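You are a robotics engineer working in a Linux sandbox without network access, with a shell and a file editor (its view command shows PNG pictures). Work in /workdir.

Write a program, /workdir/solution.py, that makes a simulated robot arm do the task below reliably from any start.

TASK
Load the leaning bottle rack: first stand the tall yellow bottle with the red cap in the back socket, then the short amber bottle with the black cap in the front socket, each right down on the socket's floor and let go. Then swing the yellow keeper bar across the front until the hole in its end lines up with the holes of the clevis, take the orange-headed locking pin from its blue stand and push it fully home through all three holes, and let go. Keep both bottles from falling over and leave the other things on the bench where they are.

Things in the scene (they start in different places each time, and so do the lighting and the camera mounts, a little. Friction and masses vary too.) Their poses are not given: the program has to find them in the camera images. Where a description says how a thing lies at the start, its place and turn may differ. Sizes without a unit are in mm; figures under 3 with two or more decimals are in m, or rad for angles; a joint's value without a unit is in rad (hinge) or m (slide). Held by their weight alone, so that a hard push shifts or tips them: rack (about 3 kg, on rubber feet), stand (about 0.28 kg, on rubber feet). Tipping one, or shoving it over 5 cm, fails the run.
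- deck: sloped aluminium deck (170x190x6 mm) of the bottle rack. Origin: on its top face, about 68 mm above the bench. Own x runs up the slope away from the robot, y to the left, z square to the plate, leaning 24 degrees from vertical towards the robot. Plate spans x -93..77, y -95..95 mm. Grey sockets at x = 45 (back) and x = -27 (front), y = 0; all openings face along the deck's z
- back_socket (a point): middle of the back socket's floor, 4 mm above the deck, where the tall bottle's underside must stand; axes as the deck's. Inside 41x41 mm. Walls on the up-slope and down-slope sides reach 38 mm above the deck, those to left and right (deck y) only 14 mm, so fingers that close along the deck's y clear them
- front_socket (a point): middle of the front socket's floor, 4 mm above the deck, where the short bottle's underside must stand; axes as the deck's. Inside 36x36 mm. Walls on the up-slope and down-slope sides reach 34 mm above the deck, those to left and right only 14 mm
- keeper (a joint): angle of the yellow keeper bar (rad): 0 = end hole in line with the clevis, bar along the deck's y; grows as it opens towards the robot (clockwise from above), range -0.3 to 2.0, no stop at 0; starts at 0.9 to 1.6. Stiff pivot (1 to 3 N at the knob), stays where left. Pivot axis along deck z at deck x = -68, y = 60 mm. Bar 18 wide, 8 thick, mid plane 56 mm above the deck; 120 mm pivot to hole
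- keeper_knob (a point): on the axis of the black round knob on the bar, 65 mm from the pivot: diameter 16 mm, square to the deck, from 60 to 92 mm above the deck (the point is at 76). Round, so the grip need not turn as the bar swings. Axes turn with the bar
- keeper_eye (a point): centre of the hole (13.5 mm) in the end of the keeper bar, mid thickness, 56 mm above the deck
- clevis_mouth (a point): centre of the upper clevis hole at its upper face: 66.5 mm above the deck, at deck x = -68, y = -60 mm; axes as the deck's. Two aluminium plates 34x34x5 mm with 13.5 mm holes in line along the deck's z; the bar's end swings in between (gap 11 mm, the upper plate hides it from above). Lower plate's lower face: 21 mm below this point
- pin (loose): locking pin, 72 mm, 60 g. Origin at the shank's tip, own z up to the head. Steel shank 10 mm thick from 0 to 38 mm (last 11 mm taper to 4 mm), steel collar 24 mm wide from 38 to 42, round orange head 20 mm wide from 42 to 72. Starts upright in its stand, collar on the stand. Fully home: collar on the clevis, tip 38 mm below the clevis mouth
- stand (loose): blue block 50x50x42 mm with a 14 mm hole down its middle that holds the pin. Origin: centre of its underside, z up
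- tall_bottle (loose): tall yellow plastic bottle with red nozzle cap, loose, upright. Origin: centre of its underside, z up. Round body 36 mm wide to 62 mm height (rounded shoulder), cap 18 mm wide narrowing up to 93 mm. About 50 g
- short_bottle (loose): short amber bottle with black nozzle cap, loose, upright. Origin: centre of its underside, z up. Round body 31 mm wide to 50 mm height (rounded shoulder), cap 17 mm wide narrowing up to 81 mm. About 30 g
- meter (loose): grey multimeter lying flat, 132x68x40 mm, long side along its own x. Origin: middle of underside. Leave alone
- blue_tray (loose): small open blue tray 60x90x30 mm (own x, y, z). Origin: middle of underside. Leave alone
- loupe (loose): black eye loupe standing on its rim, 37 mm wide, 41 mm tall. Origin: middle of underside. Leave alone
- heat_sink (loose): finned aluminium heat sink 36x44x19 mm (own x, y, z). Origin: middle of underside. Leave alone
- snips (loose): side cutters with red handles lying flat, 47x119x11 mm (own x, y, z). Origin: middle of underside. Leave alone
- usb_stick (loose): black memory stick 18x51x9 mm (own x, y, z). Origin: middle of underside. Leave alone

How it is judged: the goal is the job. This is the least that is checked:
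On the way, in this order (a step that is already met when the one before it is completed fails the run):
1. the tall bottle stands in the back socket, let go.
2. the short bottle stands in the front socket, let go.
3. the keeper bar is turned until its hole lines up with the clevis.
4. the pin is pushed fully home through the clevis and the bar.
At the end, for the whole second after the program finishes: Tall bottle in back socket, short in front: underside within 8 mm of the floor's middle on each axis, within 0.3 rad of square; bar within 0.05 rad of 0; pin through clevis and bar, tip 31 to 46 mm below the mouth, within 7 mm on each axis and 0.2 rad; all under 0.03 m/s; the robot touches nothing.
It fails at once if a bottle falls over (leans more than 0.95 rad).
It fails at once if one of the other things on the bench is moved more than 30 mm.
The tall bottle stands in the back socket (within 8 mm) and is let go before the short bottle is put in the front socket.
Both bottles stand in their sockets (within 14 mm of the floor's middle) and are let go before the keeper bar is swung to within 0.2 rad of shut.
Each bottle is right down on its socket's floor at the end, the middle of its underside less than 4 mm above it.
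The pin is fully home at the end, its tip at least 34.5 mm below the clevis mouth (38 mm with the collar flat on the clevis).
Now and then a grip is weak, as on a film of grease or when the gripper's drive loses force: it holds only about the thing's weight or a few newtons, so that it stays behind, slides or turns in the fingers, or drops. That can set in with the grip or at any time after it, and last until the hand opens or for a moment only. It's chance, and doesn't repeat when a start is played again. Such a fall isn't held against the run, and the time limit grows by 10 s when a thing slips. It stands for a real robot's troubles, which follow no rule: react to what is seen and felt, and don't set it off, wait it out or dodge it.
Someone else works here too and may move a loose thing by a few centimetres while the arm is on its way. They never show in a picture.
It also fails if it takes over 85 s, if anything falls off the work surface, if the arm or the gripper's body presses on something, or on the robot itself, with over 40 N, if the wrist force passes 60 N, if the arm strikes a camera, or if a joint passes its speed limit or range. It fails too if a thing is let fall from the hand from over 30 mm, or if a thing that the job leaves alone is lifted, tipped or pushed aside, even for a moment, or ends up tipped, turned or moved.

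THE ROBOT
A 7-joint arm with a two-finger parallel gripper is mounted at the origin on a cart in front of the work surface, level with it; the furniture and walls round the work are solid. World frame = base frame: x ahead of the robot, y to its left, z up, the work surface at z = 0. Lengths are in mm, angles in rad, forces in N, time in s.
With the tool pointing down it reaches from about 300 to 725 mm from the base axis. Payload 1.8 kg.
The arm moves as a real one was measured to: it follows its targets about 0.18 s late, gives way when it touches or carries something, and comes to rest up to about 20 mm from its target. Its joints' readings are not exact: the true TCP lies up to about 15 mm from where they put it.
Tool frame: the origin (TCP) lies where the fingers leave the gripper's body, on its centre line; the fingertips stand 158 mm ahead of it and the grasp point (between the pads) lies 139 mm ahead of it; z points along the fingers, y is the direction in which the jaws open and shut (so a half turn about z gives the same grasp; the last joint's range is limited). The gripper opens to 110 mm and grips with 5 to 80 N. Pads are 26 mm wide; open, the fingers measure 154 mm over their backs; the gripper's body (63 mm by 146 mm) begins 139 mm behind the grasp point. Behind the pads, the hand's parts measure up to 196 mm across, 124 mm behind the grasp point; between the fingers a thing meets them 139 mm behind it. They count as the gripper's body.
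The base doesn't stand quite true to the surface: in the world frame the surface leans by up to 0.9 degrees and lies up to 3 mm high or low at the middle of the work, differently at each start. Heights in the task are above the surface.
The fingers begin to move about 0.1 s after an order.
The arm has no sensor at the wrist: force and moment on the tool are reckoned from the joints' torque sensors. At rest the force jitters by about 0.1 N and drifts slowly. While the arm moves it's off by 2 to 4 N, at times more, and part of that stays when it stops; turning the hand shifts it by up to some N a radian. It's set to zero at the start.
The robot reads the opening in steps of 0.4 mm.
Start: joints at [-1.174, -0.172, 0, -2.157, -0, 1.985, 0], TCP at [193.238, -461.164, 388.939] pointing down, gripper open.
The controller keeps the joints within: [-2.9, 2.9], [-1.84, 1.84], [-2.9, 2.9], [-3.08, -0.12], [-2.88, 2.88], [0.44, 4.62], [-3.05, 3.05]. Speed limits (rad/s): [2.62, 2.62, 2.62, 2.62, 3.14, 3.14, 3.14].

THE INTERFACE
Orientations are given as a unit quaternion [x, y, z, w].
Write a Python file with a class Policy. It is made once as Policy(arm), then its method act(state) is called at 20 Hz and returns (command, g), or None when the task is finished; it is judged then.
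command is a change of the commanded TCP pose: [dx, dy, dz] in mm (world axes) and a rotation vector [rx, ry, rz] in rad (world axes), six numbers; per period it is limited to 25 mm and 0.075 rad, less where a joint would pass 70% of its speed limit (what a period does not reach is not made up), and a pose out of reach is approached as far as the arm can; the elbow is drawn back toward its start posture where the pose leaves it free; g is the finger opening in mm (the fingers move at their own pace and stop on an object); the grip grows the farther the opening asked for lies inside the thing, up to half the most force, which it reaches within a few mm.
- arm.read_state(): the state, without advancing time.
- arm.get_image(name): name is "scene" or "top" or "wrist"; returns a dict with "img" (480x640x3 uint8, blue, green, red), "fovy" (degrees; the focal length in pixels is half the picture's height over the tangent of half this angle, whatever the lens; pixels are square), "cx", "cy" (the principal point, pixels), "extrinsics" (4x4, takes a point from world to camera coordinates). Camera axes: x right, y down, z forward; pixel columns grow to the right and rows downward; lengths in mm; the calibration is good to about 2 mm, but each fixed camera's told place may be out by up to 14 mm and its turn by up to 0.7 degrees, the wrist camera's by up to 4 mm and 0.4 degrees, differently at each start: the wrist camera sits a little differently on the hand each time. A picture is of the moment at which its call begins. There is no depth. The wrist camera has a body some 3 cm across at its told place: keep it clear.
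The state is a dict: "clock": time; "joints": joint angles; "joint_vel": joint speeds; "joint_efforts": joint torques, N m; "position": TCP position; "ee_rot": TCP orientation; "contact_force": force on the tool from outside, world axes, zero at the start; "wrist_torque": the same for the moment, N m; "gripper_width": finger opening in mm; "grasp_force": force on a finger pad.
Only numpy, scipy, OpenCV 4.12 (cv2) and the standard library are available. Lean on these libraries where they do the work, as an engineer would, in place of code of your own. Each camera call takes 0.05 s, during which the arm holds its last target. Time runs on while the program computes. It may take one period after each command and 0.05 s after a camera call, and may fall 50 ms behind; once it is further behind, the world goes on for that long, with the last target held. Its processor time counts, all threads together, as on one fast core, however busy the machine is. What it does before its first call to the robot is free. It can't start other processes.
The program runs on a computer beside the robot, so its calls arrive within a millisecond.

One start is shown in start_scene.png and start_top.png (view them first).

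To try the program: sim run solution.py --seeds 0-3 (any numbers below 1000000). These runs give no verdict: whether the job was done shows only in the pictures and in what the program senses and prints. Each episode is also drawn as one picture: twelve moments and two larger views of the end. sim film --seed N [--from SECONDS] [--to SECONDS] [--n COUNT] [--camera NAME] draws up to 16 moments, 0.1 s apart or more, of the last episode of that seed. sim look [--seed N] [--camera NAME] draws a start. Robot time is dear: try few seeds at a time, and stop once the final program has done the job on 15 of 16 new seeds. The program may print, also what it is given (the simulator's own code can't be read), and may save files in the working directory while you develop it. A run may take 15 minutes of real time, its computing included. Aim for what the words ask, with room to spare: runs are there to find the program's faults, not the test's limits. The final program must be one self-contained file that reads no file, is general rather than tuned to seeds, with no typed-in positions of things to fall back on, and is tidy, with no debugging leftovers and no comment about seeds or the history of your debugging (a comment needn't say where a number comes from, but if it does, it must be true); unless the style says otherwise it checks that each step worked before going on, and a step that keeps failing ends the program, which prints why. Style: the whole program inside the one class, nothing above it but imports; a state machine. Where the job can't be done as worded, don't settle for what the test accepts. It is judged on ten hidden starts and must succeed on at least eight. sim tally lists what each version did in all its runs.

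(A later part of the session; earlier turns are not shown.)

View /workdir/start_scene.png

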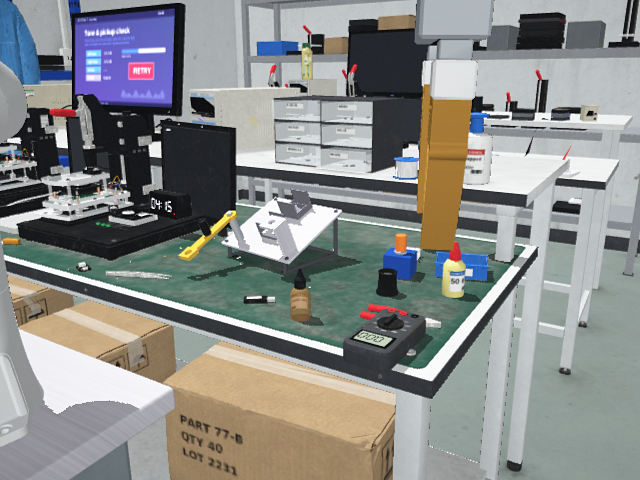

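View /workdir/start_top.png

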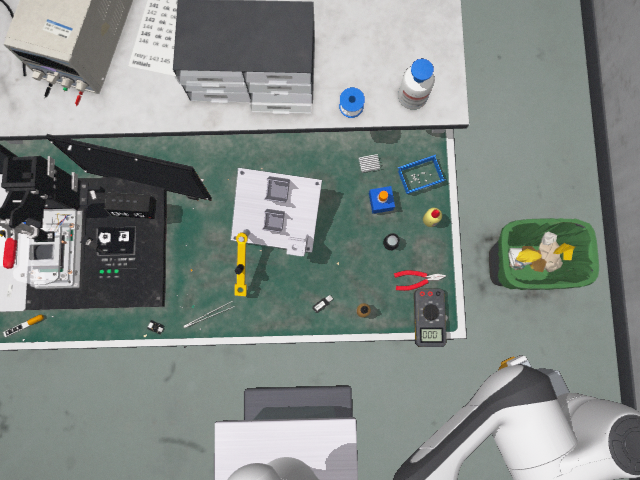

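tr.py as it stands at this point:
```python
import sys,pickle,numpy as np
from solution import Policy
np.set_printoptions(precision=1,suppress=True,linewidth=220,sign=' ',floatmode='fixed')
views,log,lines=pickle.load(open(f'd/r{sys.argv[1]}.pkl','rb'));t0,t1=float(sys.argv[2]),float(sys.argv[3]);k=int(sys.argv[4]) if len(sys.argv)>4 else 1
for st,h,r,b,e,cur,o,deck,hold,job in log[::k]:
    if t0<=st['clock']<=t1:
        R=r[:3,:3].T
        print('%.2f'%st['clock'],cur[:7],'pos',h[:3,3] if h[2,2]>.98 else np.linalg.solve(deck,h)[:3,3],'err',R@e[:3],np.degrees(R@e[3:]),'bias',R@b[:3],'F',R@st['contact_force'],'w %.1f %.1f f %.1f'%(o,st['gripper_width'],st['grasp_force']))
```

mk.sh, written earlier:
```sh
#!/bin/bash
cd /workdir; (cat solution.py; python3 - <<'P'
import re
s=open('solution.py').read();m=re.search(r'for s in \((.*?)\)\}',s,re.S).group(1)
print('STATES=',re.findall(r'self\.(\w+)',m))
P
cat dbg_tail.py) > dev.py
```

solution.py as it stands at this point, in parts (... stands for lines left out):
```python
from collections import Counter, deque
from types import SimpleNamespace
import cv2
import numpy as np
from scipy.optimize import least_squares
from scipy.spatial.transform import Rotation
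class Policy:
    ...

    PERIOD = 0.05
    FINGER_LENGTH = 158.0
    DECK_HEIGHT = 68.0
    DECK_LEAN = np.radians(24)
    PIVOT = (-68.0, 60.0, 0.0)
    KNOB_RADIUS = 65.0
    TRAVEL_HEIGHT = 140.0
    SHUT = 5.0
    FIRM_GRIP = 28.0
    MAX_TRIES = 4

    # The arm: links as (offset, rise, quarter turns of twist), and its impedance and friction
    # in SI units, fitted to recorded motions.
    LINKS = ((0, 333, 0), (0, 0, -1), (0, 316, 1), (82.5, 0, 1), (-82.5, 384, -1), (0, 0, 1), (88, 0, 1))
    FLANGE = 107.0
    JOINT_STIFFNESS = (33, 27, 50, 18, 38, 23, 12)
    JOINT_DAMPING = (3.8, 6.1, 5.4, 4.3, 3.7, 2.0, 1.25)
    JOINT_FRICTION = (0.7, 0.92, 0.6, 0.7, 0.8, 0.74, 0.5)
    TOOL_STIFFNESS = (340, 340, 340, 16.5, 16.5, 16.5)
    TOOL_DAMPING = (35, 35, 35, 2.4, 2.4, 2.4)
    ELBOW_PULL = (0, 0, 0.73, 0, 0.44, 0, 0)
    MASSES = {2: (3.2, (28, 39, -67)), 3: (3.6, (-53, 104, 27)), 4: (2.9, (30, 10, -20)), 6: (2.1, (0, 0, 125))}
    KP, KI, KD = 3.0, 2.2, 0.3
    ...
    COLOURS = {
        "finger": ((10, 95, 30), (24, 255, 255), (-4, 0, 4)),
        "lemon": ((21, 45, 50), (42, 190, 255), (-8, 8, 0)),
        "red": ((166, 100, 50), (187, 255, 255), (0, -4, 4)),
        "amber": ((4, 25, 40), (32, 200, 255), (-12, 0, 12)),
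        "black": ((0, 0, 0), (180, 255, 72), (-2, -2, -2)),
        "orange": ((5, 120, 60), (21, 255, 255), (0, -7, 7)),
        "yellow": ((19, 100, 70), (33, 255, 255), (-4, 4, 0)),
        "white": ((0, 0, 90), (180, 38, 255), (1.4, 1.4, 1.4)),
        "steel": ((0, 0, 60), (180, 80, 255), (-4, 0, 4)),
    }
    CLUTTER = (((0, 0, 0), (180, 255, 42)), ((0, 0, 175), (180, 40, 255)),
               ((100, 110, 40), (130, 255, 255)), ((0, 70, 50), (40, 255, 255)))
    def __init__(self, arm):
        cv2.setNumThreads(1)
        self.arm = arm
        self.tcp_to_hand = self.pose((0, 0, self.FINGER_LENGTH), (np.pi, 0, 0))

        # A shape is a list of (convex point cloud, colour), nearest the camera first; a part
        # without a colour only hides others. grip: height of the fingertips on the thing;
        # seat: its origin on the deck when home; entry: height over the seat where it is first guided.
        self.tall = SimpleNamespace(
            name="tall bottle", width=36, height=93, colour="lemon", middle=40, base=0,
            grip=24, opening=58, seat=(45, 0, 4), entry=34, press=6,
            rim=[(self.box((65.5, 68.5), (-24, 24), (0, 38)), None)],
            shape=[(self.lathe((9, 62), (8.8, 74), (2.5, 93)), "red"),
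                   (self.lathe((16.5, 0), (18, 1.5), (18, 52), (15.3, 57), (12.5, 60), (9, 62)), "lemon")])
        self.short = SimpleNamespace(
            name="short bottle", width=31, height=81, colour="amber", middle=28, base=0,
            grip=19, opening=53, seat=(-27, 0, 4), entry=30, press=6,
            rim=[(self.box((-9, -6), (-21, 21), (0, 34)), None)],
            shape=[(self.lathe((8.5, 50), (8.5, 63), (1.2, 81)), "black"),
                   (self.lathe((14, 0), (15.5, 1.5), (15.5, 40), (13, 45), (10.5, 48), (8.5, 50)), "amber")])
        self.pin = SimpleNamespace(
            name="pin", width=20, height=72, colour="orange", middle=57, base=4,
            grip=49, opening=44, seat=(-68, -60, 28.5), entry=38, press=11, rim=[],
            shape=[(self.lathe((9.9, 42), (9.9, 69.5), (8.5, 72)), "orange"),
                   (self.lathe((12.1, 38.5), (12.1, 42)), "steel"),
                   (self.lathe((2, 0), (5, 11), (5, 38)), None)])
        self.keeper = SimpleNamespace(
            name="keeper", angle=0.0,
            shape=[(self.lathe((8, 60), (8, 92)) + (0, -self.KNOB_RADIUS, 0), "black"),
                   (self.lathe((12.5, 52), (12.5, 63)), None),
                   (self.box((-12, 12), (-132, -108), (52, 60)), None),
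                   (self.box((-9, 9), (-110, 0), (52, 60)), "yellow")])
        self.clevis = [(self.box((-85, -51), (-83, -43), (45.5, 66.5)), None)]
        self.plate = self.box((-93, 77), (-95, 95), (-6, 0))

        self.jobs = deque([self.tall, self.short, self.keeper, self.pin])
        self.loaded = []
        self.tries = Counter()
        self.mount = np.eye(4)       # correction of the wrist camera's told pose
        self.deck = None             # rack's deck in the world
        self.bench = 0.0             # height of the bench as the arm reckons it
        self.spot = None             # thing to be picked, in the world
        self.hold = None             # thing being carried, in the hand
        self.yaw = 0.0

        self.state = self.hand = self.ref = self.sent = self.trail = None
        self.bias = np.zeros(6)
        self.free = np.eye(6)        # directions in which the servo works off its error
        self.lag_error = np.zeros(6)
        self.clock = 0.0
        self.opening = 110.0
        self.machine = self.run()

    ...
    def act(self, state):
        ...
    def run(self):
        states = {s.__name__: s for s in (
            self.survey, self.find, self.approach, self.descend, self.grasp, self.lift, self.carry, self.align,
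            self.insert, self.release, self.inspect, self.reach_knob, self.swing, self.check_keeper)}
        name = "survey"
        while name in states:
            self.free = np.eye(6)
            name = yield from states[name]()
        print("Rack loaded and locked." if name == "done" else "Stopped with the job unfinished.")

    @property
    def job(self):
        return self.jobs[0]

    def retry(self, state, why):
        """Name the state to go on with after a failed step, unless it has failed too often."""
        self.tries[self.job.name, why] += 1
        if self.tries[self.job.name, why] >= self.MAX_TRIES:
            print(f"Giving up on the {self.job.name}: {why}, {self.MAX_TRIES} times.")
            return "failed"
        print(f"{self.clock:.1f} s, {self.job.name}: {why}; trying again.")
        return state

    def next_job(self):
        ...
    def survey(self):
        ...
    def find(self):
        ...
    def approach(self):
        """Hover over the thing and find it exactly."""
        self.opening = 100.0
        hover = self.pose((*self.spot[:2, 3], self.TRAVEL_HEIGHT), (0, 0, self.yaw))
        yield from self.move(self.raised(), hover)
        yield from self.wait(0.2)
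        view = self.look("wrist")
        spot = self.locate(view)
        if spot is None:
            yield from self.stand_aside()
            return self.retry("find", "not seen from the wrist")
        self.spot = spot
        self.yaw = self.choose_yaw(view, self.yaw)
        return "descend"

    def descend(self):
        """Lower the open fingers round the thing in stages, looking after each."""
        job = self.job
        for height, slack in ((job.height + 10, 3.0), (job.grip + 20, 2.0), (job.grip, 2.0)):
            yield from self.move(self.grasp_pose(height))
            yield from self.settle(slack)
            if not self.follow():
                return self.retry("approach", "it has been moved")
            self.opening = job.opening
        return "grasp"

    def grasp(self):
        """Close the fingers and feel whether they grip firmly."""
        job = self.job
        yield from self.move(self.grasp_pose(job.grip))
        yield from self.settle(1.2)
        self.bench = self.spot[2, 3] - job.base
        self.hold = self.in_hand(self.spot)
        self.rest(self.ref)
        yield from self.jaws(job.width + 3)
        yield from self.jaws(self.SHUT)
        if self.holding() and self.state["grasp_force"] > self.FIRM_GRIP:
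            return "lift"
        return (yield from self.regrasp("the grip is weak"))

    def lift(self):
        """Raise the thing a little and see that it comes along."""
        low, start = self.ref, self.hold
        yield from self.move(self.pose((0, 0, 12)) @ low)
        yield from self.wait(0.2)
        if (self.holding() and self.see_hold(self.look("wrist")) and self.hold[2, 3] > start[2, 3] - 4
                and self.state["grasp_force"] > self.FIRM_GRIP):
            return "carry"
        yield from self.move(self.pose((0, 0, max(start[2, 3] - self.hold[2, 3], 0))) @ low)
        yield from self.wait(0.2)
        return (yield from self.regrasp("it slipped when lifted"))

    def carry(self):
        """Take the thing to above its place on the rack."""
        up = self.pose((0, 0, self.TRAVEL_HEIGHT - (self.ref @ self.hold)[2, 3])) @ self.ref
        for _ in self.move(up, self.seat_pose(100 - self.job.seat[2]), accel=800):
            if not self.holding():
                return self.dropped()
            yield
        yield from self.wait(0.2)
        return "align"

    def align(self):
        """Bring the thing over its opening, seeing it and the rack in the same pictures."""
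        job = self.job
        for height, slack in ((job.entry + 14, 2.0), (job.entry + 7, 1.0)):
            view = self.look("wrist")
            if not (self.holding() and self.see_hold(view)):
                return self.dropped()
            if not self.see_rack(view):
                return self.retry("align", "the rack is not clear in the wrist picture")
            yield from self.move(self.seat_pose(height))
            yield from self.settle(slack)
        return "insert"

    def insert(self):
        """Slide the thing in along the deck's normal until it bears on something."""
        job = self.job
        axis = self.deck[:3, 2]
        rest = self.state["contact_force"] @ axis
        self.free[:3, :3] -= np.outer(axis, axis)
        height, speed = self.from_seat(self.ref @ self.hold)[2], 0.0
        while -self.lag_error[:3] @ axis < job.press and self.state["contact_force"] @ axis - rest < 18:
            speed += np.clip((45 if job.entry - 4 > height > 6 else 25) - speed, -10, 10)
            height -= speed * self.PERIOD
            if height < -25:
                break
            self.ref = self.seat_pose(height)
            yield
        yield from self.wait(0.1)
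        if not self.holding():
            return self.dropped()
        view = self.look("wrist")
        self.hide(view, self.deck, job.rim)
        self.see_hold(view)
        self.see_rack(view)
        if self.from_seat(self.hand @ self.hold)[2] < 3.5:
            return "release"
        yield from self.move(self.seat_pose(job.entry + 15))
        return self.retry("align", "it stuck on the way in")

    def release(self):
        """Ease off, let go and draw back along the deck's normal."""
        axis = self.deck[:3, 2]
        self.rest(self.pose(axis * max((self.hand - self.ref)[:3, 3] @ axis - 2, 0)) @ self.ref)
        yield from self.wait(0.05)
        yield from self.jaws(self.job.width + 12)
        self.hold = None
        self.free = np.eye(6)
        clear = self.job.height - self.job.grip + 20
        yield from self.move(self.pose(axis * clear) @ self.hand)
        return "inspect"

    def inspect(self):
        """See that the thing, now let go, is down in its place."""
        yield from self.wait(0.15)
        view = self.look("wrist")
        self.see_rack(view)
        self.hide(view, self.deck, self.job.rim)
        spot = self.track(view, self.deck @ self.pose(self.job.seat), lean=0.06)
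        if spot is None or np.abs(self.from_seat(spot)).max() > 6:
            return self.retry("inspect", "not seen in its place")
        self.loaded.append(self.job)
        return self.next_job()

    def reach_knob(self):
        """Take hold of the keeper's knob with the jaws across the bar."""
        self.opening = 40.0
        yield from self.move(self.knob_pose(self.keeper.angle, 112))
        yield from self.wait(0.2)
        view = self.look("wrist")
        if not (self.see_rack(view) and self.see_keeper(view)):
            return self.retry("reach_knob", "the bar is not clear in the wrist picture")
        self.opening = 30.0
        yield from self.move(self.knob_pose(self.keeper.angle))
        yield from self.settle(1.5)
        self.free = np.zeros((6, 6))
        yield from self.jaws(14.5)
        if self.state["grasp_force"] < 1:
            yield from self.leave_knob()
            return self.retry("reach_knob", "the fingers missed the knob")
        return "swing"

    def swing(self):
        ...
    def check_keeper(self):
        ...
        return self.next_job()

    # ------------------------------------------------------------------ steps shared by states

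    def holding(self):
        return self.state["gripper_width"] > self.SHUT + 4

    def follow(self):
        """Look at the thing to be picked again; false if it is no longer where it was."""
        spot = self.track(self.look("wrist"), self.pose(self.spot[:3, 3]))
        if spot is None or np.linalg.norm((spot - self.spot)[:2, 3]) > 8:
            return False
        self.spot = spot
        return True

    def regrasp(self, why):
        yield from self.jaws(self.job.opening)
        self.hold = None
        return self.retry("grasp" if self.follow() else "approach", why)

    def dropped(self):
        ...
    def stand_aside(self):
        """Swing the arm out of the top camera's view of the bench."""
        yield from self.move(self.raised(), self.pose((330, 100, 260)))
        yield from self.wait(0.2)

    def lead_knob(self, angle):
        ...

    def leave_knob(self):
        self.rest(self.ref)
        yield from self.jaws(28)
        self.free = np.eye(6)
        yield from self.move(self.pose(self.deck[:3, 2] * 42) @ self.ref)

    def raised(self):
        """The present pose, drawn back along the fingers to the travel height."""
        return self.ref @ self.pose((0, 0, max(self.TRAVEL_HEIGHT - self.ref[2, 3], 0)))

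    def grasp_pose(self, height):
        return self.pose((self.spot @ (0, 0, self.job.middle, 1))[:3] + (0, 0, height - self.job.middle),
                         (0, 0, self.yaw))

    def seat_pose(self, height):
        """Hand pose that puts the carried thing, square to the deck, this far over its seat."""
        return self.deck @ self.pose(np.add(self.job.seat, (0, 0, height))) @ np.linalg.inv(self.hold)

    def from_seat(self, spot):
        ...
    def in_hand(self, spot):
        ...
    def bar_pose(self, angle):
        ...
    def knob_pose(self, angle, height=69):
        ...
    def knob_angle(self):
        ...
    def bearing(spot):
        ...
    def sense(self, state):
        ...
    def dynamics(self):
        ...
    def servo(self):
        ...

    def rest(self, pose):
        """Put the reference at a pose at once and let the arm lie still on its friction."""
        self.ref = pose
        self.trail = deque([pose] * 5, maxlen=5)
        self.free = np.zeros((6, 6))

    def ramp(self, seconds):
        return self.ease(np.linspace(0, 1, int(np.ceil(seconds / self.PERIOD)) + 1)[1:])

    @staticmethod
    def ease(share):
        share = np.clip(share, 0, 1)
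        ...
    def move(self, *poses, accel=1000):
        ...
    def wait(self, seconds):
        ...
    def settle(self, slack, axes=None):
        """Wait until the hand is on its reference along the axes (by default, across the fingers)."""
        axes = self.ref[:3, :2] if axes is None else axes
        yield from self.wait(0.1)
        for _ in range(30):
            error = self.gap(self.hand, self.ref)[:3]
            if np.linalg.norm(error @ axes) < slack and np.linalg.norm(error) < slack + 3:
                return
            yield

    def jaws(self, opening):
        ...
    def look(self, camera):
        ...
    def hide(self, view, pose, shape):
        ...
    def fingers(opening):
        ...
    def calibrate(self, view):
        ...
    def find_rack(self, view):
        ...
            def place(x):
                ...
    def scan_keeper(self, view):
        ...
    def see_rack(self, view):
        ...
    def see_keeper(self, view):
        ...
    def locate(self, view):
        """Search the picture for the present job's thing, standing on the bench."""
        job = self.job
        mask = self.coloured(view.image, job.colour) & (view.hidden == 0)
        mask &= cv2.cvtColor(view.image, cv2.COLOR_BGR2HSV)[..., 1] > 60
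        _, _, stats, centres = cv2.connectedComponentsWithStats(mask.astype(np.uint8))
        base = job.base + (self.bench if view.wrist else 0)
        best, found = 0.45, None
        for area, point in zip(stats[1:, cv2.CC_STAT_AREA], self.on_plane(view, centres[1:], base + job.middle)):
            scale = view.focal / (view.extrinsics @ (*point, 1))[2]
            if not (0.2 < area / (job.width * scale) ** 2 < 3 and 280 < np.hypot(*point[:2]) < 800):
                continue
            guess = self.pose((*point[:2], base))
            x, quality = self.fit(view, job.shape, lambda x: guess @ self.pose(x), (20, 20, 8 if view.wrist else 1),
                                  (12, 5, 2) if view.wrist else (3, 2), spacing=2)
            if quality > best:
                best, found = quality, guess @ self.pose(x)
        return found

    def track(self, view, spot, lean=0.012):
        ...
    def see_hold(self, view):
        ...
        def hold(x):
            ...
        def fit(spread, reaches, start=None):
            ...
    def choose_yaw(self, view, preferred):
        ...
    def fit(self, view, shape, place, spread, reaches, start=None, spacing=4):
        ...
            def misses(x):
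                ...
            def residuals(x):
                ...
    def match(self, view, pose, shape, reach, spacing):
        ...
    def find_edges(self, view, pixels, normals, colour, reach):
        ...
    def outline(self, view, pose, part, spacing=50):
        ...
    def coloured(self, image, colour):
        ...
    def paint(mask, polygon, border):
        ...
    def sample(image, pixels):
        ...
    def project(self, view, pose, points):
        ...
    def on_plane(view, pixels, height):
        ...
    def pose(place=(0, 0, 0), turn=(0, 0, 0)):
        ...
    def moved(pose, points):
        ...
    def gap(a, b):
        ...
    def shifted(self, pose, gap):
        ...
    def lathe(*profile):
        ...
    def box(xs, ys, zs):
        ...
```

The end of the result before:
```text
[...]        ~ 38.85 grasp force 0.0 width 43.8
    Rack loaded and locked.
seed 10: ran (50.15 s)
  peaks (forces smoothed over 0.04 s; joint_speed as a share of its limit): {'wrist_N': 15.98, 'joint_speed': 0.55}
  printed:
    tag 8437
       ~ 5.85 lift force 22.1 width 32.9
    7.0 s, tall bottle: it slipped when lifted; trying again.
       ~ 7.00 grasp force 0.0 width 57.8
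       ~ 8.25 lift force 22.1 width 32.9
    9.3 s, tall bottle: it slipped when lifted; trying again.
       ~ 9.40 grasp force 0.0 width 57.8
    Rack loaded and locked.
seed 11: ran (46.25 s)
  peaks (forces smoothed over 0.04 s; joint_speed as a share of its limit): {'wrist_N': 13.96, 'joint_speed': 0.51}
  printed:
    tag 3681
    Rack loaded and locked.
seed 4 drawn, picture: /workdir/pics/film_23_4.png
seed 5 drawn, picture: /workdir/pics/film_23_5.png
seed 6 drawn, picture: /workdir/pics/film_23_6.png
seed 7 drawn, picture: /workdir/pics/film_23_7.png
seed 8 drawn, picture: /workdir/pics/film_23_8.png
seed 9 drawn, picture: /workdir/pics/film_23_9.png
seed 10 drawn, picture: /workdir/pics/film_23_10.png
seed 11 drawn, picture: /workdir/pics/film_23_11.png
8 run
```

```bash
cd /workdir; python3 tr.py 8437 5.4 12 2 | cut -c1-20,120-; python3 tr.py 2049 37 41 2| cut -c1-20,120-; for t in 3673 4711 2297 0935 9288 2049 8437 3681; do echo == $t; grep -A3 -E "> .* (insert|inspect|check_keeper)" d/r$t.txt | grep -E "hold|keeper T|track|rack.*\].*\]" | sed 's/array//g' | cut -c1-140; done
cat > ends.py <<'E'
import sys,cv2,numpy as np
ims=[cv2.imread(f)[-450:] for f in sys.argv[1:]]
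ims=[np.hstack([i[40:330,60:400],i[110:400,740:1100]]) for i in ims]
while len(ims)%2: ims.append(ims[0]*0)
cv2.imwrite('v.png',np.vstack([np.hstack(ims[i:i+2]) for i in range(0,len(ims),2)]))
E
python3 ends.py pics/film_23_{4..11}.png
```

View /workdir/v.png

```text
5.45 grasp pos [ 56939.0 39.3 f 0.0
5.55 grasp pos [ 5695.0 38.9 f 0.0
5.65 grasp pos [ 5695.0 33.3 f 40.0
5.75 lift pos [ 569..0 33.3 f 40.0
5.85 lift pos [ 569..0 32.9 f 22.1
5.95 lift pos [ 570..0 35.2 f 1.9
6.05 lift pos [ 571..0 35.2 f 1.7
6.15 lift pos [ 571..0 35.2 f 1.7
6.30 lift pos [ 571..0 35.2 f 1.7
6.40 lift pos [ 570..0 35.2 f 1.7
6.50 lift pos [ 570..0 35.2 f 1.7
6.60 lift pos [ 570..0 35.2 f 1.7
6.70 lift pos [ 570.8.0 35.2 f 1.7
6.80 lift pos [ 570.8.0 44.2 f 0.0
6.90 lift pos [ 570.8.0 56.3 f 0.0
7.00 grasp pos [ 57058.0 57.8 f 0.0
7.15 grasp pos [ 57058.0 57.8 f 0.0
7.25 grasp pos [ 57058.0 57.8 f 0.0
7.35 grasp pos [ 56958.0 57.8 f 0.0
7.45 grasp pos [ 56858.0 57.8 f 0.0
7.55 grasp pos [ 56839.0 57.8 f 0.0
7.65 grasp pos [ 56939.0 57.8 f 0.0
7.75 grasp pos [ 56939.0 42.7 f 0.0
7.85 grasp pos [ 56939.0 39.3 f 0.0
7.95 grasp pos [ 5695.0 38.9 f 0.0
8.05 grasp pos [ 5695.0 32.1 f 40.3
8.15 lift pos [ 569..0 31.8 f 40.0
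8.25 lift pos [ 569..0 32.9 f 22.1
8.35 lift pos [ 569..0 35.2 f 1.7
8.45 lift pos [ 570..0 35.2 f 1.5
8.55 lift pos [ 570..0 35.2 f 1.5
8.70 lift pos [ 570..0 35.2 f 1.5
8.80 lift pos [ 570..0 35.2 f 1.5
8.90 lift pos [ 570..0 35.2 f 1.5
9.00 lift pos [ 570..0 35.2 f 1.5
9.10 lift pos [ 570.8.0 35.2 f 1.5
9.20 lift pos [ 570.8.0 44.2 f 0.0
9.30 lift pos [ 570.8.0 56.3 f 0.0
9.40 grasp pos [ 56958.0 57.8 f 0.0
9.55 grasp pos [ 56958.0 57.8 f 0.0
9.65 grasp pos [ 56958.0 57.8 f 0.0
9.75 grasp pos [ 56858.0 57.8 f 0.0
9.85 grasp pos [ 56858.0 57.8 f 0.0
9.95 grasp pos [ 56939.0 57.8 f 0.0
10.05 grasp pos [ 56 39.0 57.8 f 0.0
10.15 grasp pos [ 56 39.0 42.7 f 0.0
10.25 grasp pos [ 56 39.0 39.3 f 0.0
10.35 grasp pos [ 56 5.0 38.9 f 0.0
10.45 grasp pos [ 56 5.0 32.1 f 40.3
10.55 lift pos [ 5695.0 31.8 f 40.0
10.65 lift pos [ 5695.0 31.8 f 40.0
10.75 lift pos [ 5695.0 31.8 f 40.0
10.85 lift pos [ 5705.0 31.8 f 40.0
10.95 lift pos [ 5705.0 31.8 f 40.0
11.10 carry pos [ 56 5.0 31.8 f 40.0
11.20 carry pos [ 56 5.0 31.8 f 40.0
11.30 carry pos [ 56 5.0 31.8 f 40.0
11.40 carry pos [ 56 5.0 31.8 f 40.0
11.50 carry pos [ 56 5.0 31.8 f 40.0
11.60 carry pos [ 57 5.0 31.8 f 40.0
11.70 carry pos [ 57 5.0 31.8 f 40.0
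11.80 carry pos [ 57 5.0 31.8 f 40.0
11.90 carry pos [ 57 5.0 31.8 f 40.0
12.00 carry pos [ 57 5.0 31.8 f 40.0
37.00 grasp pos [ 48 23.0 34.8 f 0.0
37.10 grasp pos [ 48 23.0 24.6 f 0.0
37.20 grasp pos [ 48 5.0 23.1 f 0.0
37.30 grasp pos [ 48 5.0 23.1 f 0.0
37.40 lift pos [ 4815.0 17.0 f 40.0
37.50 lift pos [ 4815.0 17.0 f 40.0
37.60 lift pos [ 4815.0 18.1 f 7.4
37.70 lift pos [ 4815.0 18.1 f 7.0
37.80 lift pos [ 4825.0 18.1 f 7.0
37.90 lift pos [ 4815.0 18.1 f 7.0
38.05 lift pos [ 4815.0 18.1 f 7.0
38.15 lift pos [ 4815.0 18.1 f 7.0
38.25 lift pos [ 4805.0 18.1 f 7.0
38.35 lift pos [ 4805.0 18.1 f 7.0
38.45 lift pos [ 48044.0 18.1 f 7.0
38.55 lift pos [ 48044.0 18.1 f 7.0
38.65 lift pos [ 48044.0 38.2 f 0.0
38.75 lift pos [ 48044.0 43.1 f 0.0
38.85 grasp pos [ 48 44.0 43.8 f 0.0
39.00 grasp pos [ 48 44.0 43.8 f 0.0
39.10 grasp pos [ 48 44.0 43.8 f 0.0
39.20 grasp pos [ 48 44.0 43.8 f 0.0
39.30 grasp pos [ 48 44.0 43.8 f 0.0
39.40 grasp pos [ 48 23.0 43.8 f 0.0
39.50 grasp pos [ 48 23.0 43.8 f 0.0
39.60 grasp pos [ 48 23.0 27.2 f 0.0
39.70 grasp pos [ 48 23.0 23.4 f 0.0
39.80 grasp pos [ 48 5.0 23.1 f 0.0
39.90 grasp pos [ 48 5.0 15.5 f 40.6
40.00 lift pos [ 4805.0 15.1 f 40.0
40.10 lift pos [ 4805.0 15.1 f 40.0
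40.20 lift pos [ 4805.0 15.1 f 40.0
40.30 lift pos [ 4815.0 15.1 f 40.0
40.40 lift pos [ 4805.0 15.1 f 40.0
40.55 carry pos [ 48 5.0 15.1 f 40.0
40.65 carry pos [ 48 5.0 15.1 f 40.0
40.75 carry pos [ 48 5.0 15.1 f 40.0
40.85 carry pos [ 48 5.0 15.1 f 40.0
40.95 carry pos [ 48 5.0 15.1 f 40.0
== 3673
11.50   hold True [  0.7   0.5 -23.1] pitch-0.7 q0.95 2 w32.9 f40.0
11.50   rack True [646.1  36.5  70.1] q1.00 [ 1.3 -0.7  0.6]
12.80   track (([685. ,  35.4,  87.3]), ([  -3.8,   -2.7, -119.1]), ([-3.7, -2.2, -4.4])) q0.82
23.15   hold True [  0.3   0.7 -18.5] pitch-0.8 q0.98 2 w27.6 f40.0
23.15   rack True [646.8  38.4  70.7] q1.00 [ 1.  -0.9 -0.1]
24.45   track (([618.3,  32.4,  62.6]), ([  -3.8,   -2.2, -102.8]), ([-3.4, -2.4,  0.3])) q0.77
31.10   keeper True 0.014 q0.82
42.90   hold True [ -1.3   0.5 -49. ] pitch0.4 q1.00 2 w17.0 f40.0
42.90   rack True [646.9  37.9  70.6] q0.88 [-0.4 -0.7 -0.9]
44.05   track (([574.1, -27.7,  67.4]), ([-10. ,   1.3, -94.9]), ([-4.2,  0.4, -0.2])) q0.65
== 4711
12.30   hold True [  0.9   0.3 -23.4] pitch-0.8 q0.91 2 w32.9 f40.0
12.30   rack True [634.5  39.   69. ] q1.00 [ 0.8 -0.6  0.7]
13.60   track (([672.8,  32.9,  86.7]), ([  -2.5,   -0.7, -119.3]), ([-4.1, -1.2, -4.1])) q0.76
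24.55   hold True [  0.9   0.4 -18.3] pitch-1.0 q1.00 2 w27.6 f40.0
24.55   rack True [634.9  41.   69.7] q1.00 [ 1.4 -0.6 -0.5]
25.90   track (([607.5,  41.5,  57.6]), ([  -2.4,    0.6, -104.7]), ([-4.4, -0.9, -3.6])) q0.82
32.05   keeper True -0.000 q0.72
43.90   hold True [  0.2   0.7 -48.3] pitch-0.0 q1.00 2 w17.0 f41.1
43.90   rack True [635.3  40.7  70.4] q0.98 [-0.4 -0.6 -2.2]
45.05   track (([555.5, -13.7,  65. ]), ([ -6.5,   2.6, -94.7]), ([-2.5, -0.3, -1.6])) q0.64
== 2297
11.10   hold True [  0.4   0.3 -23.5] pitch-0.4 q0.96 2 w33.3 f40.0
11.10   rack True [654.1 -29.   69.8] q0.98 [ 1.2 -0.7  0.7]
12.40   track (([692.4, -33.8,  89.5]), ([  -3.5,   -2.1, -116.8]), ([-2.9, -1.2, -1.7])) q0.72
22.30   hold True [  0.9   0.8 -18.2] pitch-0.7 q0.98 2 w28.0 f40.0
22.30   rack True [655.  -27.   70.6] q0.99 [ 1.  -0.9 -0. ]
23.60   track (([625.5, -30. ,  62.9]), ([  -3.6,   -2.9, -101.9]), ([-3.7, -3. ,  0.8])) q0.85
30.30   keeper True 0.011 q0.78
42.25   hold True [  0.    0.6 -48. ] pitch0.4 q1.00 2 w17.0 f41.7
42.25   rack True [655.3 -27.6  70. ] q0.91 [-1.  -0.5 -1.1]
43.40   track (([573.9, -83.9,  69.5]), ([ -8.6,   1.9, -90.5]), ([-4.1,  0.3,  2.4])) q0.66
== 0935
11.10   hold True [ -0.1   0.3 -24.1] pitch-0.7 q0.97 2 w32.9 f40.0
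11.10   rack True [665.5  27.1  72.4] q1.00 [ 1.7 -0.5  1.8]
12.40   track (([703.3,  24.1,  92.9]), ([  -4.1,   -0.1, -118.4]), ([-3.3,  0.3, -1.4])) q0.70
22.75   hold True [  1.3   0.6 -18.3] pitch-1.5 q0.97 2 w27.6 f40.0
22.75   rack True [666.2  29.2  72.9] q1.00 [ 1.6 -0.6 -0.2]
24.05   track (([637.7,  27.3,  63.3]), ([  -2.2,   -1.9, -103.5]), ([-3.9, -1.8, -0.8])) q0.74
30.70   keeper True 0.002 q0.65
42.60   hold True [  0.5   0.5 -48. ] pitch-0.3 q1.00 2 w17.0 f40.0
42.60   rack True [666.8  28.8  72.4] q0.93 [-0.1 -0.7  1.2]
43.75   track (([588.4, -28.3,  68.6]), ([ -4.5,   2.8, -95.1]), ([-2.6,  0.4, -0.4])) q0.63
== 9288
11.00   hold True [  0.5   0.5 -23.5] pitch-0.7 q0.95 2 w32.9 f40.0
11.00   rack True [621.6 -15.1  67.4] q1.00 [ 0.7 -0.9  0.9]
12.30   track (([659.4, -13.1,  86. ]), ([  -4. ,   -3.8, -118.1]), ([-3.4, -2.1, -2.6])) q0.72
23.50   hold True [  0.7   0.9 -18.3] pitch-1.1 q0.98 2 w27.6 f40.0
23.50   rack True [622.4 -13.3  68.3] q1.00 [ 0.4 -1.1 -1.1]
24.80   track (([593.9, -21.3,  56.9]), ([  -4.6,   -3. , -104.6]), ([-4.4, -2.2, -2.3])) q0.74
30.90   keeper True 0.001 q0.85
42.55   hold True [  0.1   0.5 -48.1] pitch0.0 q1.00 2 w17.0 f40.0
42.55   rack True [622.  -14.3  66.8] q1.00 [-0.3 -0.4  0. ]
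43.70   track (([554.4, -84.9,  64.9]), ([ -6.6,   2.5, -93.8]), ([-3.6,  0.8, -0.2])) q0.64
== 2049
11.70   hold True [  0.6  -0.2 -23. ] pitch-0.6 q0.92 2 w32.9 f40.0
11.70   rack True [659.5   0.1  66.1] q1.00 [ 1.3 -0.9  1.1]
13.00   track (([696.4,   2.9,  86. ]), ([  -4.8,   -3.5, -116.4]), ([-3.9,  0.1, -0.8])) q0.69
23.70   hold True [  1.2   0.7 -18.3] pitch-1.3 q0.95 2 w27.6 f40.0
23.70   rack True [660.3   1.8  67. ] q1.00 [ 0.9 -1.1  0.2]
25.00   track (([631. ,  -6.3,  58.9]), ([  -3.3,   -3.8, -102.2]), ([-4.1, -2.8,  1.1])) q0.64
31.60   keeper True 0.009 q0.84
45.45   hold True [ -0.3   0.5 -49.5] pitch0.2 q1.00 2 w15.1 f40.0
45.45   rack True [660.4   1.3  66. ] q0.97 [-0.3 -0.5 -0. ]
46.60   track (([589.9, -67.9,  66. ]), ([ -7.8,   2.2, -93.3]), ([-3.9,  0.3,  2.1])) q0.64
== 8437
16.30   hold True [  0.1   0.4 -24.3] pitch0.2 q0.95 2 w31.8 f40.0
16.30   rack True [665.  -22.2  69.5] q0.99 [ 0.7 -1.4  1.1]
17.65   track (([703.2, -20.5,  87.3]), ([  -6.2,   -3.9, -119.9]), ([-3.5, -2.2, -3.4])) q0.87
28.35   hold True [ -0.3   0.7 -18.9] pitch-0.5 q1.00 2 w26.1 f40.0
28.35   rack True [665.9 -21.1  69.8] q1.00 [ 0.3 -1.4 -0. ]
29.65   track (([638. , -28.3,  58.9]), ([  -6. ,   -1.6, -106. ]), ([-3.8, -1.5, -2.6])) q0.81
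36.10   keeper True -0.002 q0.89
47.65   hold True [ -0.6   0.3 -47.9] pitch0.6 q1.00 2 w15.1 f40.0
47.65   rack True [665.5 -21.7  68.7] q0.94 [ 0.3 -0.2  0.5]
48.80   track (([598.1, -93.6,  67.2]), ([ -7.7,   1.6, -93.2]), ([-3.6,  0. ,  1.3])) q0.68
== 3681
12.15   hold True [  0.9   0.3 -23.3] pitch-2.1 q0.97 2 w33.3 f40.0
12.15   rack True [604.6  41.7  65.4] q0.99 [ 1.9 -0.2  0.4]
13.45   track (([642.2,  33.6,  86.4]), ([  -0.5,    0.7, -115.9]), ([-3. ,  0.1, -0.8])) q0.84
25.40   hold True [ -1.2   0.6 -18.4] pitch0.0 q1.00 2 w27.6 f40.0
25.40   rack True [604.9  43.6  65.2] q1.00 [ 1.4 -0.7 -0.1]
26.75   track (([577.4,  46.9,  56.1]), ([  -5.8,    1. , -102.3]), ([-3.7, -1.5, -1.2])) q0.90
32.80   keeper True 0.002 q0.76
43.75   hold True [ -1.4   0.3 -49.4] pitch0.2 q1.00 2 w17.0 f40.0
43.75   rack True [606.4  44.   65.8] q0.99 [-0.9 -0.1  1.7]
44.90   track (([519.7,  -1.7,  61.8]), ([ -9.5,   1.5, -97.4]), ([-3.8,  0.3,  0.6])) q0.67
```

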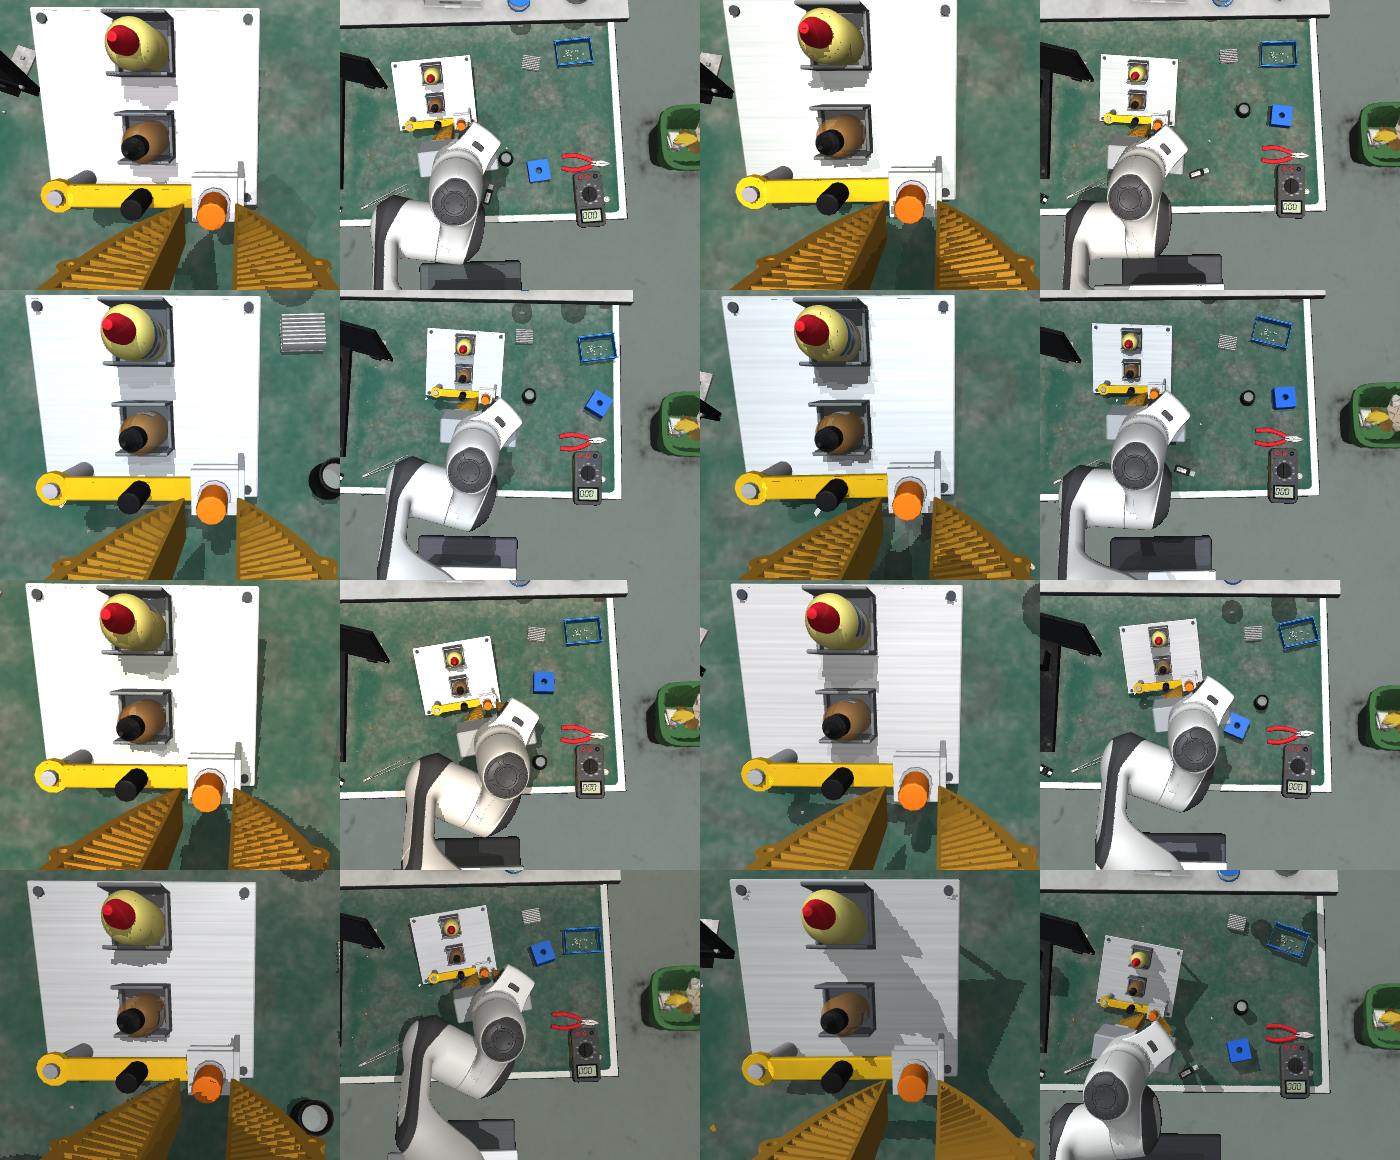

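```bash
cd /workdir; grep -E "hold" d/r8437.txt | head -3; grep -E "hold" d/r2049.txt | tail -5; python3 - <<'E'
s=open('solution.py').read()
def rep(a,b):
    global s
    assert a in s,a
    s=s.replace(a,b)
rep('''        yield from self.move(self.raised(), hover)
''','''        yield from self.travel(hover)
''')
rep('''        yield from self.move(self.raised(), self.pose((330, 100, 260)))
''','''        yield from self.travel(self.pose((330, 100, 260)))
''')
a=s.index('    def raised(self):');b=s.index('    def grasp_pose')
s=s[:a]+'''    def travel(self, goal):
        """Take the empty hand to a pose: back along the fingers first, and high over the rack."""
        by_rack = np.linalg.norm((self.ref - self.deck)[:2, 3]) < 190
        height = self.deck[2, 3] + 135 if by_rack else self.HOVER_HEIGHT
        poses = [self.ref @ self.pose((0, 0, max(height - self.ref[2, 3], 0)))]
        if by_rack:
            poses.append(self.shifted(poses[0], self.gap(poses[0], goal) * (0.55, 0.55, 0, 0.55, 0.55, 0.55)))
        yield from self.move(*poses, goal)

'''+s[b:]
rep('    TRAVEL_HEIGHT = 140.0\n','    HOVER_HEIGHT = 140.0\n    CARRY_HEIGHT = 118.0\n')
rep('self.TRAVEL_HEIGHT), (0, 0, self.yaw))','self.HOVER_HEIGHT), (0, 0, self.yaw))')
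rep('''        for height, slack in ((job.height + 10, 3.0), (job.grip + 20, 2.0), (job.grip, 2.0)):''','''        self.opening = job.opening
        for height, slack in ((job.height + 10, 3.0), (job.grip + 20, 2.0), (job.grip, 2.0)):''')
rep('''                return self.retry("approach", "it has been moved")
            self.opening = job.opening
''','''                return self.retry("approach", "it has been moved")
''')
a=s.index('    def lift(self):');b=s.index('    def align(self):')
s=s[:a]+'''    def lift(self):
        """Raise the thing a little, see that it comes along, and raise it clear of its neighbours."""
        low, slid = self.ref, self.hold[2, 3] - 4
        yield from self.move(self.pose((0, 0, 12)) @ low)
        yield from self.wait(0.2)
        if not (self.firm() and self.see_hold(self.look("wrist")) and self.hold[2, 3] > slid):
            return "put_back"
        for _ in self.move(self.pose((0, 0, self.CARRY_HEIGHT - self.job.base)) @ low, accel=800):
            if not self.firm():
                return "put_back"
            yield
        return "carry"

    def put_back(self):
        """Lower a slipping thing to where it stood, to take a fresh grip."""
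        job = self.job
        yield from self.brake()
        if not (self.holding() and self.see_hold(self.look("wrist"))):
            return (yield from self.dropped())
        down = self.pose(self.spot[:3, 3], (0, 0, self.yaw)) @ np.linalg.inv(self.hold)
        self.free[2, 2] = 0
        for _ in self.move(self.pose((0, 0, -1)) @ down, accel=400):
            if self.lag_error[2] < -6:
                break
            yield
        yield from self.wait(0.2)
        yield from self.jaws(job.opening)
        self.rest(self.hand)
        return self.regrasp("it slipped when lifted")

    def carry(self):
        """Take the thing to above its place on the rack."""
        for _ in self.move(self.seat_pose(100 - self.job.seat[2]), accel=800):
            if not self.holding():
                return (yield from self.dropped())
            yield
        yield from self.wait(0.2)
        return "align"

'''+s[b:]
rep('self.lift, self.carry, self.align,\n            ','self.lift, self.put_back,\n            self.carry, self.align, ')
rep('self.inspect, self.reach_knob,','self.inspect,\n            self.reach_knob,')
rep('''        if self.holding() and self.state["grasp_force"] > self.FIRM_GRIP:
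            return "lift"
        return (yield from self.regrasp("the grip is weak"))
''','''        yield from self.wait(0.1)
        if self.firm():
            return "lift"
        yield from self.jaws(job.opening)
        return self.regrasp("the grip is weak")
''')
rep('''        yield from self.jaws(self.job.opening)
        self.hold = None
        return self.retry("grasp" if''','''        self.hold = None
        return self.retry("grasp" if''')
rep('''    def follow(self):''','''    def firm(self):
        return self.holding() and self.state["grasp_force"] > self.FIRM_GRIP

    def follow(self):''')
s=s.replace("                return self.dropped()","                return (yield from self.dropped())").replace("            return self.dropped()","            return (yield from self.dropped())")
rep('''        self.hold = None
        return self.retry("find", "it left the fingers")
''','''        """Open the hand, let the thing come to rest, and look for it: first in its place, if that is near."""
        near_home = np.linalg.norm(self.from_seat(self.hand)[:2]) < 25
        self.opening = self.job.width + 12
        self.hold = None
        yield from self.brake()
        yield from self.wait(0.5)
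        return self.retry("release" if near_home else "find", "it left the fingers")
''')
rep('''    def ramp(self''','''    def brake(self):
        """Bring a motion that has been broken off smoothly to a stop."""
        stride = self.gap(self.trail[-2], self.trail[-1])
        for share in (0.8, 0.6, 0.4, 0.2, 0, 0, 0):
            self.ref = self.shifted(self.trail[-1], stride * share)
            yield

    def ramp(self''')
rep("if self.from_seat(self.hand @ self.hold)[2] < 3.5:","if self.from_seat(self.hand @ self.hold)[2] < 5:")
rep('''        yield from self.move(self.seat_pose(job.entry + 15))
''','''        self.free = np.eye(6)
        self.nudge = 3.0 if self.nudge < 0 else -3.0 if job is self.pin else 0.0
        yield from self.move(self.ref @ self.pose((0, 0, job.entry + 15 - height)))
        yield from self.wait(0.2)
''')
rep("np.add(self.job.seat, (0, 0, height))","np.add(self.job.seat, (self.nudge, 0, height))")
rep("        self.yaw = 0.0\n","        self.yaw = 0.0               # turn of the hand for the pick\n        self.nudge = 0.0             # shift of aim along the deck's x after a miss\n")
rep('''        clear = self.job.height - self.job.grip + 20
        yield from self.move(self.pose(axis * clear) @ self.hand)''','''        clear = self.job.height + 22 - self.from_seat(self.ref)[2]
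        yield from self.move(self.pose(axis * max(clear, 0)) @ self.ref)''')
rep('''        if spot is None or np.abs(self.from_seat(spot)).max() > 6:
            return self.retry("inspect", "not seen in its place")
''','''        if spot is None or np.abs(self.from_seat(spot) + (1.5, 0, 1.5)).max() > 7.5:
            return self.retry("find", "not seen in its place")
''')
rep('''        best, found = 0.45, None
''','''        best, found = 0.52, None
''')
rep('''            guess = self.pose((*point[:2], base))
''','''            if np.abs(np.linalg.solve(self.deck, (*point, 1))[:2]).max() < 95:
                continue
            guess = self.pose((*point[:2], base))
''')
rep('self.jaws(14.5)','self.jaws(14)');rep('["grasp_force"] < 1:','["grasp_force"] < 0.5:')
open('solution.py','w').write(s)
s=open('dbg_tail.py').read()
rep("    def retry(s","""    def sample(s,im,px):
        r=Base.sample(im,px)
        if im.dtype==np.float32: s.room=r.min(1)
        return r
    def choose_yaw(s,v,pref):
        s.room=None;y=super().choose_yaw(v,pref)
        if s.room is not None: s.say('  yaw %.2f (pref %.2f)'%(y,pref),s.room.round().astype(int))
        return y
    def retry(s""")
open('dbg_tail.py','w').write(s)
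E
./mk.sh; sim run dev.py --seeds 12-23 | grep -v drawn
```

```text
6.20   hold True [ -1.6  -0.1 -37. ] pitch0.2 q0.88 2 w35.2 f1.7
8.60   hold True [ -0.7   0.  -36.1] pitch0.1 q0.88 2 w35.2 f1.5
11.00   hold True [  0.3   0.7 -24.2] pitch0.2 q0.92 2 w31.8 f40.0
37.90   hold True [ -0.9   0.5 -49. ] pitch0.4 q1.00 2 w18.1 f7.0
40.45   hold True [ -0.1   0.3 -49.5] pitch0.2 q1.00 2 w15.1 f40.0
42.50   hold True [ -0.1   0.3 -49.5] pitch0.2 q1.00 2 w15.1 f40.0
43.00   hold True [ -0.1   0.3 -49.5] pitch0.2 q1.00 2 w15.1 f40.0
45.45   hold True [ -0.3   0.5 -49.5] pitch0.2 q1.00 2 w15.1 f40.0
seed 12: ran (47.53 s, 0.08 s of it while the program computed)
  peaks (forces smoothed over 0.04 s; joint_speed as a share of its limit): {'wrist_N': 18.83, 'joint_speed': 0.42}
  printed:
    tag 7835
    Rack loaded and locked.
seed 13: ran (47.05 s)
  peaks (forces smoothed over 0.04 s; joint_speed as a share of its limit): {'wrist_N': 17.32, 'joint_speed': 0.41}; upsets: ['tall_bottle was moved 32 mm at 1.6 s']
  printed:
    tag 8403
    Rack loaded and locked.
seed 14: ran (51.13 s, 0.07 s of it while the program computed)
  peaks (forces smoothed over 0.04 s; joint_speed as a share of its limit): {'wrist_N': 16.24, 'joint_speed': 0.52}
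  printed:
    tag 3523
       ~ 19.65 lift force 22.1 width 27.2
       ~ 20.10 put_back force 5.8 width 29.1
    21.5 s, short bottle: it slipped when lifted; trying again.
    Rack loaded and locked.
seed 15: ran (52.64 s, 0.09 s of it while the program computed)
  peaks (forces smoothed over 0.04 s; joint_speed as a share of its limit): {'wrist_N': 15.84, 'joint_speed': 0.51}
  printed:
    tag 3369
       ~ 6.20 lift force 9.4 width 34.0
       ~ 6.30 lift force 40.0 width 31.8
    7.9 s, tall bottle: it slipped when lifted; trying again.
       ~ 9.00 lift force 22.1 width 32.9
       ~ 9.45 put_back force 5.8 width 34.0
    10.6 s, tall bottle: it slipped when lifted; trying again.
    Rack loaded and locked.
seed 16: ran (48.58 s, 0.08 s of it while the program computed)
  peaks (forces smoothed over 0.04 s; joint_speed as a share of its limit): {'wrist_N': 17.69, 'joint_speed': 0.54}; upsets: ['tall_bottle was moved 20 mm at 1.6 s']
  printed:
    tag 8875
    Rack loaded and locked.
seed 17: ran (53.58 s, 0.07 s of it while the program computed)
  peaks (forces smoothed over 0.04 s; joint_speed as a share of its limit): {'wrist_N': 17.19, 'joint_speed': 0.55}
  printed:
    tag 3899
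       ~ 18.40 lift force 22.1 width 27.2
       ~ 18.85 put_back force 2.0 width 29.5
    19.9 s, short bottle: it slipped when lifted; trying again.
       ~ 41.40 lift force 9.0 width 17.8
       ~ 41.85 put_back force 4.6 width 17.8
    43.1 s, pin: it slipped when lifted; trying again.
    Rack loaded and locked.
seed 18: ran (45.88 s, 0.08 s of it while the program computed)
  peaks (forces smoothed over 0.04 s; joint_speed as a share of its limit): {'wrist_N': 19.77, 'joint_speed': 0.53}; upsets: ['tall_bottle was moved 35 mm at 1.5 s']
  printed:
    tag 6642
    Rack loaded and locked.
seed 19: ran (47.09 s, 0.09 s of it while the program computed)
  peaks (forces smoothed over 0.04 s; joint_speed as a share of its limit): {'wrist_N': 16.47, 'joint_speed': 0.52}
  printed:
    tag 6372
    Rack loaded and locked.
seed 20: ran (46.64 s, 0.09 s of it while the program computed)
  peaks (forces smoothed over 0.04 s; joint_speed as a share of its limit): {'wrist_N': 18.99, 'joint_speed': 0.41}; upsets: ['tall_bottle was moved 26 mm at 1.9 s']
  printed:
    tag 6593
    Rack loaded and locked.
seed 21: ran (49.05 s)
  peaks (forces smoothed over 0.04 s; joint_speed as a share of its limit): {'wrist_N': 20.3, 'joint_speed': 0.55}
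  printed:
    tag 6864
       ~ 9.80 align force 9.0 width 34.0
       ~ 9.90 align force 40.0 width 31.8
       ~ 18.00 lift force 25.5 width 27.2
       ~ 18.45 put_back force 23.2 width 27.6
    19.9 s, short bottle: it slipped when lifted; trying again.
    Rack loaded and locked.
seed 22: ran (37.6 s)
  peaks (forces smoothed over 0.04 s; joint_speed as a share of its limit): {'wrist_N': 9.75, 'joint_speed': 0.49}
  printed:
    tag 4718
    34.6 s, pin: not seen from above; trying again.
    35.1 s, pin: not seen from above; trying again.
    35.7 s, pin: not seen from above; trying again.
    Giving up on the pin: not seen from above, 4 times.
    Stopped with the job unfinished.
seed 23: ran (46.5 s)
  peaks (forces smoothed over 0.04 s; joint_speed as a share of its limit): {'wrist_N': 17.73, 'joint_speed': 0.49}; upsets: ['tall_bottle was moved 27 mm at 1.7 s']
  printed:
    tag 8169
    Rack loaded and locked.
12 run
```

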